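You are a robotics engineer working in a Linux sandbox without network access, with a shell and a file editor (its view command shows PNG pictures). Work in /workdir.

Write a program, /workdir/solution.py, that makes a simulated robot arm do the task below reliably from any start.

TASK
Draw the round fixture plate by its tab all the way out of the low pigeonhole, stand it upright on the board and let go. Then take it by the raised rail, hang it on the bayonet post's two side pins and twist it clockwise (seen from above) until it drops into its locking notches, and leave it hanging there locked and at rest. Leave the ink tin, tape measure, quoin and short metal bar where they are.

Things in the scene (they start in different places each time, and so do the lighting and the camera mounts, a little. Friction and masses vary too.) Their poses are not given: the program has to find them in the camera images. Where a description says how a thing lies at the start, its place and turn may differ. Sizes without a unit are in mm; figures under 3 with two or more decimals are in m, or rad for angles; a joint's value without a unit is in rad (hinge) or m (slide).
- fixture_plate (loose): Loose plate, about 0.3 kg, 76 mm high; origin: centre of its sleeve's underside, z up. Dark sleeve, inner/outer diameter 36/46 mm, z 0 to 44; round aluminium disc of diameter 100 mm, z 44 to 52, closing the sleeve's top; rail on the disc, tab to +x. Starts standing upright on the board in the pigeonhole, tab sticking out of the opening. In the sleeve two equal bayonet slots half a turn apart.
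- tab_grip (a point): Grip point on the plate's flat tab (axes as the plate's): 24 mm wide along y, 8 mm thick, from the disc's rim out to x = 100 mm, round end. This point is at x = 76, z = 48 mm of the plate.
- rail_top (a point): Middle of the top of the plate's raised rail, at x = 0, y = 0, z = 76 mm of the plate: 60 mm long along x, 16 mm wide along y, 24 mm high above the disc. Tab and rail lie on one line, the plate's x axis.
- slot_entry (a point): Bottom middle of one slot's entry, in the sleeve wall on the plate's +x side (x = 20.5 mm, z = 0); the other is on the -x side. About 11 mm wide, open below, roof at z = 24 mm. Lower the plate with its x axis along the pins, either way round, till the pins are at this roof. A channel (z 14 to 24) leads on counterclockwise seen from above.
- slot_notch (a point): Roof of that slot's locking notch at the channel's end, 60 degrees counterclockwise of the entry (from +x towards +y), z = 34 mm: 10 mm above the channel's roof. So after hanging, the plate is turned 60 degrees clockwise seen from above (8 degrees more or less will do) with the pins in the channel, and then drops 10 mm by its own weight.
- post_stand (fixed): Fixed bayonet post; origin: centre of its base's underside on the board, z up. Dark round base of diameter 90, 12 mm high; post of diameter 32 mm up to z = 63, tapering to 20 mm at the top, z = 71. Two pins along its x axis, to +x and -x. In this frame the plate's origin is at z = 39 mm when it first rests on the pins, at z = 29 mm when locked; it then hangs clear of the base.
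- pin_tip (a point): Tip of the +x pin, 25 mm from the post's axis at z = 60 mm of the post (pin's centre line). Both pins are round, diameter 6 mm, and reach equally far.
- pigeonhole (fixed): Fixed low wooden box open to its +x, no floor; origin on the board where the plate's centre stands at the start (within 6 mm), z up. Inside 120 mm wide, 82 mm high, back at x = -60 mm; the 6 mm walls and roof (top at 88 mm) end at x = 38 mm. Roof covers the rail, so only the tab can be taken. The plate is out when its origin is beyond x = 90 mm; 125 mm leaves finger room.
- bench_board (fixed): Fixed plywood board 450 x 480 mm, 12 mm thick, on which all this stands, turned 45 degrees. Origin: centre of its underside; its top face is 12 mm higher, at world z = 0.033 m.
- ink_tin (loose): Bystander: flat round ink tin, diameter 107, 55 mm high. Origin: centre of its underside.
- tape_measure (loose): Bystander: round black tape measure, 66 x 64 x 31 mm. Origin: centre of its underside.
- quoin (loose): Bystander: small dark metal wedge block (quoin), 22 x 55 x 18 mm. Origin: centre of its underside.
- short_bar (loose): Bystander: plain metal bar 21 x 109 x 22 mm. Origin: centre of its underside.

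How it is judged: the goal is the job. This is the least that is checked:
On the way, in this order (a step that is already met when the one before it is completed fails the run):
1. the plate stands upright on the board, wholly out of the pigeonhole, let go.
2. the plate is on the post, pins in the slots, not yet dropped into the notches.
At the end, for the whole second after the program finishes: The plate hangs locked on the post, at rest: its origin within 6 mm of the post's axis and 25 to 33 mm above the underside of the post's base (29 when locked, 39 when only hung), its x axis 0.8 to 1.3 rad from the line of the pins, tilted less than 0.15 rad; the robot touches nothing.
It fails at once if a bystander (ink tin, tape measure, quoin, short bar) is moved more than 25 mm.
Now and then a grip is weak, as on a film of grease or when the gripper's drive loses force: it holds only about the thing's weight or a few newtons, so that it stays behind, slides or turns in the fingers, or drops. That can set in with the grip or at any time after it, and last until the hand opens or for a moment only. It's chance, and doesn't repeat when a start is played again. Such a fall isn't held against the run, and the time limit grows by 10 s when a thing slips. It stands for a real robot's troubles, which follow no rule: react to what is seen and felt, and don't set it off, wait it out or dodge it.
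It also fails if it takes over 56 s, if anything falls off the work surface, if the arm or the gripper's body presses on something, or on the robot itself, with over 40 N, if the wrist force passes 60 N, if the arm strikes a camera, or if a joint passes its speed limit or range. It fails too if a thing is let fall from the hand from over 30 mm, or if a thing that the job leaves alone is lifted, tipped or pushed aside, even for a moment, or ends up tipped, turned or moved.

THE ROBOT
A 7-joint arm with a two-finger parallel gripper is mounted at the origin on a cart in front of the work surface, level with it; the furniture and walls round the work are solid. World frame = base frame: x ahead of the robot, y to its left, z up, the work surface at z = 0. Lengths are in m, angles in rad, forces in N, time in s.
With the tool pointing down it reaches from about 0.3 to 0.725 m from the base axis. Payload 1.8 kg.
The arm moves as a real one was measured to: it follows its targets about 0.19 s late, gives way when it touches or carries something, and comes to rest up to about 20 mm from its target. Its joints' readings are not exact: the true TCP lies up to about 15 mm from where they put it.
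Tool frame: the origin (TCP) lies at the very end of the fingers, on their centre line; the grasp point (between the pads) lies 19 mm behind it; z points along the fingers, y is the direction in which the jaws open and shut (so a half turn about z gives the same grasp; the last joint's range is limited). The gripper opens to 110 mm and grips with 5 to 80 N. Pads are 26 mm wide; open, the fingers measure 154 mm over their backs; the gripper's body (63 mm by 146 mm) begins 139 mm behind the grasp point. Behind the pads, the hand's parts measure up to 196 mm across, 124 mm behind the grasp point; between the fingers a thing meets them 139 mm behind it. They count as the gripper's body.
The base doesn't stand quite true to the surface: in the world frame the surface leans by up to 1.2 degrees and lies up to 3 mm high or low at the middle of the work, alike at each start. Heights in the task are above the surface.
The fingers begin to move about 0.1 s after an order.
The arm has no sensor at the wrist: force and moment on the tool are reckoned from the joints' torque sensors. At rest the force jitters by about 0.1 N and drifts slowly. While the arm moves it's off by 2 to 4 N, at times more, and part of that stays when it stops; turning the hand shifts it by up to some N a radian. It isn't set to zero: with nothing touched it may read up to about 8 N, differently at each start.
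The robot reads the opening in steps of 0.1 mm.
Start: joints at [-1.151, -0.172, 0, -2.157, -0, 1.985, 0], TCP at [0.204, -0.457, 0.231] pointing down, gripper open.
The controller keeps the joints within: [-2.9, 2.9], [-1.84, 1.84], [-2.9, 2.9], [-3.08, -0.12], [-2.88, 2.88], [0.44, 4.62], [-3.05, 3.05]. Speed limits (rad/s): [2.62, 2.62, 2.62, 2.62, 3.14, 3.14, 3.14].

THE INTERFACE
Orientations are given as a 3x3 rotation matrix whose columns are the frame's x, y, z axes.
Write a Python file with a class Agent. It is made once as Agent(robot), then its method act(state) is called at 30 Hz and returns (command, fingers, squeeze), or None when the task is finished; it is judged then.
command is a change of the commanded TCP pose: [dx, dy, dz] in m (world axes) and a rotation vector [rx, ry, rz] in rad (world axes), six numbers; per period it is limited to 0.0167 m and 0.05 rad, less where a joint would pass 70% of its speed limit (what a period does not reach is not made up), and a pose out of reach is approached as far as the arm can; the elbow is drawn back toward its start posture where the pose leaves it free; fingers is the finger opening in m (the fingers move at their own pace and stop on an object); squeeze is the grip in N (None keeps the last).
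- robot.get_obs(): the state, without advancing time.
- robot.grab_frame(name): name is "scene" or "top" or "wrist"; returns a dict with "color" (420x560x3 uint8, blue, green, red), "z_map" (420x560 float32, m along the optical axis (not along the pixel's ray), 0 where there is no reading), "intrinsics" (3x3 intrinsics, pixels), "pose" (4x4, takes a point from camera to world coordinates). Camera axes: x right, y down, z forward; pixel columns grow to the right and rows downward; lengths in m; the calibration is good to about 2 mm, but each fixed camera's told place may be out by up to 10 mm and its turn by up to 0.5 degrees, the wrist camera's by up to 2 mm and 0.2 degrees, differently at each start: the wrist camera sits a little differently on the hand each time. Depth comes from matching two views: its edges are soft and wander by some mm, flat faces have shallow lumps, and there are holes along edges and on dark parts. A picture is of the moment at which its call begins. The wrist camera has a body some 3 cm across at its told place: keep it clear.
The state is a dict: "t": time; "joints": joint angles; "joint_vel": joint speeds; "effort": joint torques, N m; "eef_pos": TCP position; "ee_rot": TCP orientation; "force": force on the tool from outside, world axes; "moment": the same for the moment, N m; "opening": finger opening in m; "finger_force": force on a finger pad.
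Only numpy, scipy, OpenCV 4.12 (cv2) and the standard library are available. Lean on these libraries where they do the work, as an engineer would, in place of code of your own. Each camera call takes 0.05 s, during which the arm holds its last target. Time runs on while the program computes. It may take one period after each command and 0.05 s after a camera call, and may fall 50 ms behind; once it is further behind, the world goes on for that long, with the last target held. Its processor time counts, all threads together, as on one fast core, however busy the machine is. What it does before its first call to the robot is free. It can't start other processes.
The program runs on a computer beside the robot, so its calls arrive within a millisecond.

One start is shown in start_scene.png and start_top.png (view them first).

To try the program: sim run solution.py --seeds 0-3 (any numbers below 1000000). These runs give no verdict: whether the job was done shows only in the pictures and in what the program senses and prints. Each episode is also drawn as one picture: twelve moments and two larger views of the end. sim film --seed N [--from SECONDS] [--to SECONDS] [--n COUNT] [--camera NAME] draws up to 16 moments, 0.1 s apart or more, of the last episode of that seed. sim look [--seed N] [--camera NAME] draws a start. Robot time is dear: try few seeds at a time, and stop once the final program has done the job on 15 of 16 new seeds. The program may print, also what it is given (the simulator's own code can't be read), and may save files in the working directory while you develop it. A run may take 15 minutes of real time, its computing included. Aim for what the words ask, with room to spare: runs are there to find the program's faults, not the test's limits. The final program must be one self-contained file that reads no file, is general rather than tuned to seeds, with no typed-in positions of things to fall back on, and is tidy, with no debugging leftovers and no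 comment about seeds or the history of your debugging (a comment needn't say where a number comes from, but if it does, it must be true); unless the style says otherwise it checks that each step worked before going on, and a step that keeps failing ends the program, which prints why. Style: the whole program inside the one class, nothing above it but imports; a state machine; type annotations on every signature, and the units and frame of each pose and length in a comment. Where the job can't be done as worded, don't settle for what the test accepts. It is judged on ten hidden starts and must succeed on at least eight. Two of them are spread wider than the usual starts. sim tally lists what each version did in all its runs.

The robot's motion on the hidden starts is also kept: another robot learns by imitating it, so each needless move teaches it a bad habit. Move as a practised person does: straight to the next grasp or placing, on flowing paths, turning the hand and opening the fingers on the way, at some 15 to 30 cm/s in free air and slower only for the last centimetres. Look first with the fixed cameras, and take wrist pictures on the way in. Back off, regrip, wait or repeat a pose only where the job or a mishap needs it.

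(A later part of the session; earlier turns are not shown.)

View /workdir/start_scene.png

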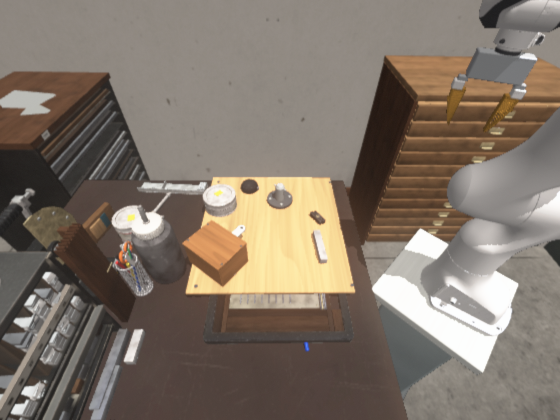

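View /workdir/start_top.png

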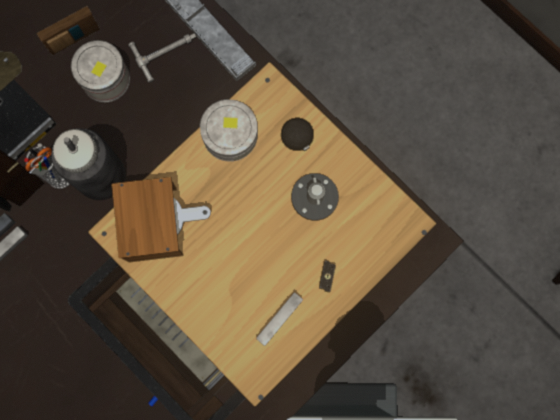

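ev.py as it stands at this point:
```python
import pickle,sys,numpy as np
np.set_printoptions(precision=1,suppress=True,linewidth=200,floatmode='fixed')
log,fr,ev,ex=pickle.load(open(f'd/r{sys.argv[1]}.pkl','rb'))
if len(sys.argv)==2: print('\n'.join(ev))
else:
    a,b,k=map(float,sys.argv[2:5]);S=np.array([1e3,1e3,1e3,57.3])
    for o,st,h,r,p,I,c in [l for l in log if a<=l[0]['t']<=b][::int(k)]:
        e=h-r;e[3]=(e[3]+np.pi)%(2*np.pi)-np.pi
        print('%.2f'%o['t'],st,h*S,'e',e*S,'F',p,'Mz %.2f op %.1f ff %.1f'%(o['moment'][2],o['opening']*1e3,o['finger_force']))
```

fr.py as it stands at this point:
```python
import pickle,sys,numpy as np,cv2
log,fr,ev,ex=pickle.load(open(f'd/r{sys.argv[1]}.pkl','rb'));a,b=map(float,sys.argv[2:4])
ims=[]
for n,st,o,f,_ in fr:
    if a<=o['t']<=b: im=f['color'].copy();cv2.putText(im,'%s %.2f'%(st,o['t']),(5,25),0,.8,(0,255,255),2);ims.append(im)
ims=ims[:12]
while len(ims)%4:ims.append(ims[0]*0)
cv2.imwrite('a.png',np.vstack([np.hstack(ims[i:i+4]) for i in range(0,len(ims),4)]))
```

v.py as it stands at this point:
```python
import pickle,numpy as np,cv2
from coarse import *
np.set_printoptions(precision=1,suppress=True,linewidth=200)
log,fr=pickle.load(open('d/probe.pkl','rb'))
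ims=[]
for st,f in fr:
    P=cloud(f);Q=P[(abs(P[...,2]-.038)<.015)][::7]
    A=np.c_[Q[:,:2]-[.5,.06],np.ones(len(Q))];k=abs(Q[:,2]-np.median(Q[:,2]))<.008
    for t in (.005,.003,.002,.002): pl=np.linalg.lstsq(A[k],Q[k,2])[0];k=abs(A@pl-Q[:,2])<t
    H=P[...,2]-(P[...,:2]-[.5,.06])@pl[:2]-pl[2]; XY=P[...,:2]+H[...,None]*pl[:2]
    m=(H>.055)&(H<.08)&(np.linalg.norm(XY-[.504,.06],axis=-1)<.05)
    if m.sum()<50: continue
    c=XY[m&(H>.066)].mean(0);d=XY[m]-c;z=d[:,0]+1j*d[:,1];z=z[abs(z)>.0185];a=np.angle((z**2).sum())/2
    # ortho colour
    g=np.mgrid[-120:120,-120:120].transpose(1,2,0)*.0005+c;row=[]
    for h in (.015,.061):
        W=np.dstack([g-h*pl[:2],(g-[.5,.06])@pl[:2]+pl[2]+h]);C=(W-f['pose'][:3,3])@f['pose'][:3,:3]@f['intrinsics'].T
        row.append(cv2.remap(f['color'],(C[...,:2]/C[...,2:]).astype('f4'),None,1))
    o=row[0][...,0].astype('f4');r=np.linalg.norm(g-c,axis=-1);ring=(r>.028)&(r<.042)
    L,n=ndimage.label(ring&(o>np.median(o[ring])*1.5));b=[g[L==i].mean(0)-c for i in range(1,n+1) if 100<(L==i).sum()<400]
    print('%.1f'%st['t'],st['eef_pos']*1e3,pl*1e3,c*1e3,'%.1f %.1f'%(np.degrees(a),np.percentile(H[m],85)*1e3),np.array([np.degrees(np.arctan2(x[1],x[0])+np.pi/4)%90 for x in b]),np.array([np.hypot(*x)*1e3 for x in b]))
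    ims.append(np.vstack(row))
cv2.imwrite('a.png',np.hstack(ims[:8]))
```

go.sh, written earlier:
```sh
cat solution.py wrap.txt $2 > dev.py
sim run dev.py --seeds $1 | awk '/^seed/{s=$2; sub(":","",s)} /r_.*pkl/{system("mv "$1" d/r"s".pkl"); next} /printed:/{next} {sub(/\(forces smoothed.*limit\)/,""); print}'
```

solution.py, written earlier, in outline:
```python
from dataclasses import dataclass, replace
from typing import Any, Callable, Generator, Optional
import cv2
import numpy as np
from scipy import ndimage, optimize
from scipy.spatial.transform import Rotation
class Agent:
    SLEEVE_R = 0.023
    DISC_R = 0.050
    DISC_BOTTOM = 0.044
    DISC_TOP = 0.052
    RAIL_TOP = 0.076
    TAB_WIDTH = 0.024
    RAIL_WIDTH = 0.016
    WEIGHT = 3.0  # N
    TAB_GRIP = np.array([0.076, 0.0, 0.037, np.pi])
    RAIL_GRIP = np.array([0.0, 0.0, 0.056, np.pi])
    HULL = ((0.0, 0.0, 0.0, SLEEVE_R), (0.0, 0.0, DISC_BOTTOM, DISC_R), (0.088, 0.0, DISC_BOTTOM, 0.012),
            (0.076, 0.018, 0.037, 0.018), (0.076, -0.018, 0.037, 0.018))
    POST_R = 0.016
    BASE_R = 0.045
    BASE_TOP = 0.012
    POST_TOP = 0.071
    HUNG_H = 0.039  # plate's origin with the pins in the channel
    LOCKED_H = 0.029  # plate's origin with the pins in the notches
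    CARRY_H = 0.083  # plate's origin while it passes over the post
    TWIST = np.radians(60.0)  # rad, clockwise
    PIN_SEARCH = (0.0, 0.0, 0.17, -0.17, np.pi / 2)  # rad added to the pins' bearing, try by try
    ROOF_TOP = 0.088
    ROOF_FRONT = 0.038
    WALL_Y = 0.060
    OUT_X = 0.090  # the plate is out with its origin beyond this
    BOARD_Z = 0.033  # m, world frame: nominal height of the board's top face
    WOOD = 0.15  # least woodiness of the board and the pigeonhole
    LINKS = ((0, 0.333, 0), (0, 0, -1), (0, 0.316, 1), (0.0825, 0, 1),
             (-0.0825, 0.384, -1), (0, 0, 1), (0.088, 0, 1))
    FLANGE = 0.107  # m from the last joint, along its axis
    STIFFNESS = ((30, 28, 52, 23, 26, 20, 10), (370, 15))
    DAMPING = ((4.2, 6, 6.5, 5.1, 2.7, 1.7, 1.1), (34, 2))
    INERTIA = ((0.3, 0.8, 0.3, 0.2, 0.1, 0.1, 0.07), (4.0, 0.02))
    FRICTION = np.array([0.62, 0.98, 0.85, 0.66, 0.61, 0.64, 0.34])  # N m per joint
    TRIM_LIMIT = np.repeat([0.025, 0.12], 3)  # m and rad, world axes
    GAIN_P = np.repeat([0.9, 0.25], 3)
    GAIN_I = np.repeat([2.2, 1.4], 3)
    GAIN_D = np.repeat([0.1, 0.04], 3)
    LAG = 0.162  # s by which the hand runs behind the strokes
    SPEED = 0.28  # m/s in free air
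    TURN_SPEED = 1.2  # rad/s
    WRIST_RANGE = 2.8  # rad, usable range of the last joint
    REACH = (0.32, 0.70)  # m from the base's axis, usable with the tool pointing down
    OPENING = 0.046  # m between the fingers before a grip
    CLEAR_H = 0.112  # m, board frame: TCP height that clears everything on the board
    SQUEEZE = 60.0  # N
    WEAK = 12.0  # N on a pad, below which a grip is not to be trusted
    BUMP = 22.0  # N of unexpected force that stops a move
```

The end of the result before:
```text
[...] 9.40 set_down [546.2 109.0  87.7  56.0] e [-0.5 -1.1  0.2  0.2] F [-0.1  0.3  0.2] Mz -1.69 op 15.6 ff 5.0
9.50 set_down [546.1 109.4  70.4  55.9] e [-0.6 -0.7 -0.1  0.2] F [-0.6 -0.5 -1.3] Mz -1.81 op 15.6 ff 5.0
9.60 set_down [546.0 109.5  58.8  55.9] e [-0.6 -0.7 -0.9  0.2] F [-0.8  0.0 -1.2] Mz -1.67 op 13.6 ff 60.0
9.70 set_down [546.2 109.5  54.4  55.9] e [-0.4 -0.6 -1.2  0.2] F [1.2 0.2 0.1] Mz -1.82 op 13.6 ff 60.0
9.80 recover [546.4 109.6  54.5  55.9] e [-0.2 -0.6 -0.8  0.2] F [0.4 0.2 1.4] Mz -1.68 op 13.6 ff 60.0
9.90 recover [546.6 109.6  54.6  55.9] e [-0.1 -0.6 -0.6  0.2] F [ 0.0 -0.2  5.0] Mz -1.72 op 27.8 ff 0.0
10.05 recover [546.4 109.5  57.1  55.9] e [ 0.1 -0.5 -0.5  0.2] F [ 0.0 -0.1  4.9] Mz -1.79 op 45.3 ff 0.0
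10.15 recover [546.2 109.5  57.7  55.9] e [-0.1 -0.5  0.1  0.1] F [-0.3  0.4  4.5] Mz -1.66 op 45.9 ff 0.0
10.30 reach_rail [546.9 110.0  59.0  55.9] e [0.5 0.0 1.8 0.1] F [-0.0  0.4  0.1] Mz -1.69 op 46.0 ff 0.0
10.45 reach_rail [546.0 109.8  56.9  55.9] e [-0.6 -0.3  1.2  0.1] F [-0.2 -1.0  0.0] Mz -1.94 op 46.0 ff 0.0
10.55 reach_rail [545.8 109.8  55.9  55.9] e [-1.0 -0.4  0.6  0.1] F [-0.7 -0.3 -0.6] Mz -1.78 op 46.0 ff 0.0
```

```bash
cd /workdir; sim run solution.py --seeds 5000-5007 | sed 's/(forces.*limit)//' | grep -v printed:; sim run solution.py --seeds 5008-5015 | sed 's/(forces.*limit)//'| grep -v printed:
```

```text
seed 5000: ran (14.32 s, 0.06 s of it while the program computed)
  peaks : {'wrist_N': 4.7, 'joint_speed': 0.44}
    Done: the plate hangs locked on the post.
seed 5001: ran (15.52 s)
  peaks : {'wrist_N': 5.36, 'joint_speed': 0.4}
    Done: the plate hangs locked on the post.
seed 5002: ran (2.3 s)
  peaks : {'wrist_N': 0.86, 'joint_speed': 0.09}
    0.2 s, survey: pigeonhole or post not found
    0.3 s, survey: pigeonhole or post not found
    0.5 s, survey: pigeonhole or post not found
    0.7 s, survey: pigeonhole or post not found
    0.8 s, survey: pigeonhole or post not found
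    1.0 s, survey: pigeonhole or post not found
    Giving up: pigeonhole or post not found.
seed 5003: ran (15.07 s)
  peaks : {'wrist_N': 4.63, 'joint_speed': 0.41}
    Done: the plate hangs locked on the post.
seed 5004: ran (9.98 s, 0.05 s of it while the program computed)
  peaks : {'wrist_N': 1.79, 'joint_speed': 0.22}
    4.2 s, draw: the tab slides in the fingers
    8.6 s, recover: the plate is out of sight or has fallen over
    Giving up: the plate is out of sight or has fallen over.
seed 5005: ran (14.33 s)
  peaks : {'wrist_N': 5.42, 'joint_speed': 0.41}
    Done: the plate hangs locked on the post.
seed 5006: ran (14.77 s)
  peaks : {'wrist_N': 4.67, 'joint_speed': 0.4}
    Done: the plate hangs locked on the post.
seed 5007: ran (14.62 s)
  peaks : {'wrist_N': 5.56, 'joint_speed': 0.4}
    Done: the plate hangs locked on the post.
seed 5000 drawn, picture: /workdir/pics/film_71_5000.png
seed 5001 drawn, picture: /workdir/pics/film_71_5001.png
seed 5002 drawn, picture: /workdir/pics/film_71_5002.png
seed 5003 drawn, picture: /workdir/pics/film_71_5003.png
seed 5004 drawn, picture: /workdir/pics/film_71_5004.png
seed 5005 drawn, picture: /workdir/pics/film_71_5005.png
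seed 5006 drawn, picture: /workdir/pics/film_71_5006.png
seed 5007 drawn, picture: /workdir/pics/film_71_5007.png
8 run
seed 5008: ran (14.18 s)
  peaks : {'wrist_N': 5.71, 'joint_speed': 0.4}
    Done: the plate hangs locked on the post.
seed 5009: ran (15.13 s, 0.07 s of it while the program computed)
  peaks : {'wrist_N': 4.78, 'joint_speed': 0.4}
    Done: the plate hangs locked on the post.
seed 5010: ran (14.23 s)
  peaks : {'wrist_N': 4.92, 'joint_speed': 0.41}
    Done: the plate hangs locked on the post.
seed 5011: ran (14.22 s, 0.05 s of it while the program computed)
  peaks : {'wrist_N': 4.24, 'joint_speed': 0.4}
    Done: the plate hangs locked on the post.
seed 5012: ran (16.52 s)
  peaks : {'wrist_N': 5.32, 'joint_speed': 0.4}
    4.5 s, draw: the tab slides in the fingers
    Done: the plate hangs locked on the post.
seed 5013: ran (14.53 s)
  peaks : {'wrist_N': 5.7, 'joint_speed': 0.41}
    Done: the plate hangs locked on the post.
seed 5014: ran (14.73 s)
  peaks : {'wrist_N': 4.13, 'joint_speed': 0.4}
    Done: the plate hangs locked on the post.
seed 5015: ran (14.68 s)
  peaks : {'wrist_N': 4.82, 'joint_speed': 0.4}
    Done: the plate hangs locked on the post.
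seed 5008 drawn, picture: /workdir/pics/film_79_5008.png
seed 5009 drawn, picture: /workdir/pics/film_79_5009.png
seed 5010 drawn, picture: /workdir/pics/film_79_5010.png
seed 5011 drawn, picture: /workdir/pics/film_79_5011.png
seed 5012 drawn, picture: /workdir/pics/film_79_5012.png
seed 5013 drawn, picture: /workdir/pics/film_79_5013.png
seed 5014 drawn, picture: /workdir/pics/film_79_5014.png
seed 5015 drawn, picture: /workdir/pics/film_79_5015.png
8 run
```

```bash
cd /workdir; for s in 5002 5004 5012; do bash go.sh $s | grep -v -E "drawn|1 run|survey:"; cp d/r$s.pkl d/r9$s.pkl; done; python3 ev.py 5004 | grep -v "tab post" | head -40;  python3 ev.py 5012 | grep -E "draw|recover" | head -20; python3 fr.py 5002 0 0.1; cp a.png b.png; python3 fr.py 5004 2.9 5.4;python3 -c "
import cv2,numpy as np
cv2.imwrite('a.png',cv2.resize(np.vstack([cv2.imread('b.png'),cv2.imread('a.png')]),None,fx=.8,fy=.8))"
cat > v.py <<'E'
import pickle,numpy as np,cv2
from solution import Agent
class R:
    def get_obs(s):return s.o
    def grab_frame(s,n):return s.f
r=R();ims=[]
for n,st,o,f,m in pickle.load(open('d/r95002.pkl','rb'))[1][:2]:
    r.o=o;r.f=f;A=Agent(r);v=A.look(n);print(n,A.board,A.find_box(v),A.find_post(v))
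    ims.append(cv2.resize(cv2.applyColorMap(np.clip(np.nan_to_num(v.h+.01)/.11*255,0,255).astype('u1'),cv2.COLORMAP_TURBO),None,fx=1.6,fy=1.6,interpolation=0))
cv2.imwrite('b.png',np.hstack(ims))
E
python3 v.py
```

View /workdir/a.png

View /workdir/b.png

```text
seed 5002: ran (2.3 s)
  peaks : {'wrist_N': 0.86, 'joint_speed': 0.09}
    Giving up: pigeonhole or post not found.
     survey@0.0
    final rel post [0.0 0.0 0.0 0.0] tilt 0.000
seed 5004: ran (9.98 s, 0.05 s of it while the program computed)
  peaks : {'wrist_N': 1.79, 'joint_speed': 0.22}
    4.2 s, draw: the tab slides in the fingers
    8.6 s, recover: the plate is out of sight or has fallen over
    Giving up: the plate is out of sight or has fallen over.
     reach_tab@0.0 draw@4.0 recover@4.2 failed@8.6
    final rel post [213.9 -27.2 0.3 177.3] tilt 0.006
seed 5012: ran (16.6 s, 0.08 s of it while the program computed)
  peaks : {'wrist_N': 5.32, 'joint_speed': 0.4}
    4.5 s, draw: the tab slides in the fingers
    Done: the plate hangs locked on the post.
     reach_tab@0.0 draw@4.3 recover@4.5 regrip_tab@5.1 draw@5.7 release@7.3 reach_rail@7.5 carry@8.9 hang@11.2 twist@12.2 let_go@14.1 leave@14.2 done@15.2
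    final rel post [-0.4 -6.8 28.5 -56.8] tilt 0.119
0.05 reach_tab ENTER hand [204.8 -454.3 217.5 -65.9] grip [0.0 0.0 0.0 0.0]
1.98 reach_tab box None plate [435.9 334.8 0.0 -85.8]
2.30 reach_tab box None plate [435.9 334.8 0.0 -85.8]
2.62 reach_tab box [438.5 333.9 0.0 -83.3] plate [435.9 334.8 0.0 -85.8]
2.93 reach_tab box [439.7 338.1 0.0 -83.0] plate [432.5 338.0 0.0 -82.3]
3.25 reach_tab box [438.1 337.1 0.0 -82.8] plate [434.5 337.8 0.0 -83.1]
3.57 reach_tab box [434.9 336.2 0.0 -83.0] plate [434.5 336.8 0.0 -83.1]
3.95 draw ENTER hand [444.7 260.3 37.8 96.6] grip [0.0 0.0 0.0 0.0]
3.98 draw plan [ 0.046  0.004 -0.168  0.078 -0.008 -0.336  0.12  -0.013 -0.445] 0.06s
4.20 draw plate [425.1 335.9 0.3 -72.7] tilt 0.009 guess [434.2 337.2 0.1 -83.1]
4.25 recover ENTER hand [443.3 261.7 37.2 96.9] grip [76.0 0.0 37.0 180.0]
4.42 recover plate [425.0 337.5 -0.2 -74.2] tilt 0.002 guess [425.1 335.9 0.3 -72.7]
4.42 recover plate [425.0 337.5 -0.4 -74.2] tilt 0.003 guess [425.0 337.5 -0.2 -74.2]
4.42 recover box [435.3 335.7 0.0 -82.7] plate [425.1 335.9 0.3 -72.7]
4.73 recover plate [430.3 336.6 -0.3 -77.9] tilt 0.002 guess [425.1 335.9 0.3 -72.7]
4.73 recover plate [437.5 336.9 -0.3 -83.7] tilt 0.004 guess [430.3 336.6 -0.3 -77.9]
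4.73 recover box [435.9 334.6 0.0 -82.8] plate [425.1 335.9 0.3 -72.7]
5.05 recover plate [423.6 336.0 -0.3 -73.2] tilt 0.010 guess [425.1 335.9 0.3 -72.7]
5.05 recover plate None tilt 0.010 guess [423.6 336.0 -0.3 -73.2]
5.05 recover plate [423.6 336.0 -0.3 -73.2] tilt 0.010 guess [425.1 335.9 0.0 -72.7]
5.05 recover plate None tilt 0.010 guess [423.6 336.0 -0.3 -73.2]
5.05 recover plate None tilt 0.010 guess [472.7 125.6 39.0 -72.7]
5.05 recover plate None tilt 0.010 guess [472.7 125.6 71.0 -72.7]
5.05 recover plate [421.6 337.2 0.4 -71.5] tilt 0.012 guess [419.1 355.0 0.3 -72.7]
5.05 recover plate [424.3 336.8 -0.4 -73.4] tilt 0.015 guess [421.6 337.2 0.4 -71.5]
5.05 recover box [435.7 334.8 0.0 -82.9] plate [425.1 335.9 0.3 -72.7]
5.37 recover plate [434.1 336.9 -0.7 -80.8] tilt 0.009 guess [425.1 335.9 0.3 -72.7]
5.37 recover plate [439.9 337.8 -0.6 -85.3] tilt 0.007 guess [434.1 336.9 -0.7 -80.8]
5.37 recover box [436.1 334.7 0.0 -82.6] plate [425.1 335.9 0.3 -72.7]
5.68 recover plate None tilt 0.007 guess [425.1 335.9 0.3 -72.7]
5.68 recover plate None tilt 0.007 guess [425.1 335.9 0.0 -72.7]
5.68 recover plate None tilt 0.007 guess [472.7 125.6 39.0 -72.7]
5.68 recover plate None tilt 0.007 guess [472.7 125.6 71.0 -72.7]
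5.68 recover plate None tilt 0.007 guess [419.1 355.0 0.3 -72.7]
5.68 recover plate None tilt 0.007 guess [413.2 374.1 0.3 -72.7]
5.68 recover plate None tilt 0.007 guess [407.3 393.2 0.3 -72.7]
6.00 recover plate [430.2 335.4 0.0 -77.8] tilt 0.004 guess [425.1 335.9 0.3 -72.7]
6.00 recover plate [435.9 335.3 0.1 -82.3] tilt 0.003 guess [430.2 335.4 0.0 -77.8]
6.00 recover box [436.0 334.9 0.0 -82.7] plate [425.1 335.9 0.3 -72.7]
6.32 recover plate [428.8 336.2 0.3 -76.9] tilt 0.018 guess [425.1 335.9 0.3 -72.7]
4.32 draw ENTER hand [521.7 339.1 37.5 87.5] grip [0.0 0.0 0.0 0.0]
4.35 draw plan [ 0.04  -0.    -0.029  0.08  -0.    -0.029  0.12   0.    -0.029] 0.00s
4.55 draw plate [532.0 414.2 -0.1 -101.3] tilt 0.005 guess [522.9 416.4 -1.1 -92.5]
4.60 recover ENTER hand [519.5 340.5 35.9 87.5] grip [76.0 0.0 37.0 180.0]
4.77 recover plate [527.6 416.2 -0.0 -95.8] tilt 0.020 guess [532.0 414.2 -0.1 -101.3]
4.77 recover plate [526.8 415.8 -0.1 -95.2] tilt 0.010 guess [527.6 416.2 -0.0 -95.8]
4.77 recover box [522.6 417.8 0.0 -90.3] plate [532.0 414.2 -0.1 -101.3]
5.08 recover plate [525.3 415.2 -0.6 -93.2] tilt 0.022 guess [532.0 414.2 -0.1 -101.3]
5.08 recover plate [525.0 415.4 -0.4 -93.0] tilt 0.009 guess [525.3 415.2 -0.6 -93.2]
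5.08 recover box [523.2 416.5 0.0 -90.6] plate [532.0 414.2 -0.1 -101.3]
5.67 draw ENTER hand [521.8 339.0 36.2 86.9] grip [76.0 0.0 37.0 180.0]
5.70 draw plan [ 0.041  0.001 -0.04   0.08   0.001 -0.04   0.12   0.    -0.04 ] 0.00s
5.90 draw plate [525.8 416.2 -0.6 -92.5] tilt 0.010 guess [525.7 415.2 -0.5 -92.9]
5.90 draw box [523.4 416.8 0.0 -90.4] plate [525.7 415.2 -0.5 -92.9]
6.22 draw plate [526.4 415.4 -0.2 -93.6] tilt 0.010 guess [525.5 414.2 -0.6 -92.9]
6.22 draw box [523.3 416.7 0.0 -90.4] plate [525.5 414.2 -0.6 -92.9]
6.53 draw plate [522.2 388.0 0.0 -91.6] tilt 0.003 guess [523.3 386.9 -0.7 -92.8]
6.53 draw box [522.4 416.8 0.0 -90.3] plate [523.3 386.9 -0.7 -92.8]
6.85 draw plate [522.4 342.6 0.0 -91.9] tilt 0.004 guess [523.5 341.8 -0.8 -92.9]
6.85 draw box [521.5 416.4 0.0 -90.3] plate [523.5 341.8 -0.8 -92.9]
top [ 0.          0.          0.03932995 -0.0024226  -0.01861375] None [0.57398748 0.0967278  0.         0.        ]
scene [ 0.          0.          0.02564254 -0.00108062 -0.00206293] None None
```

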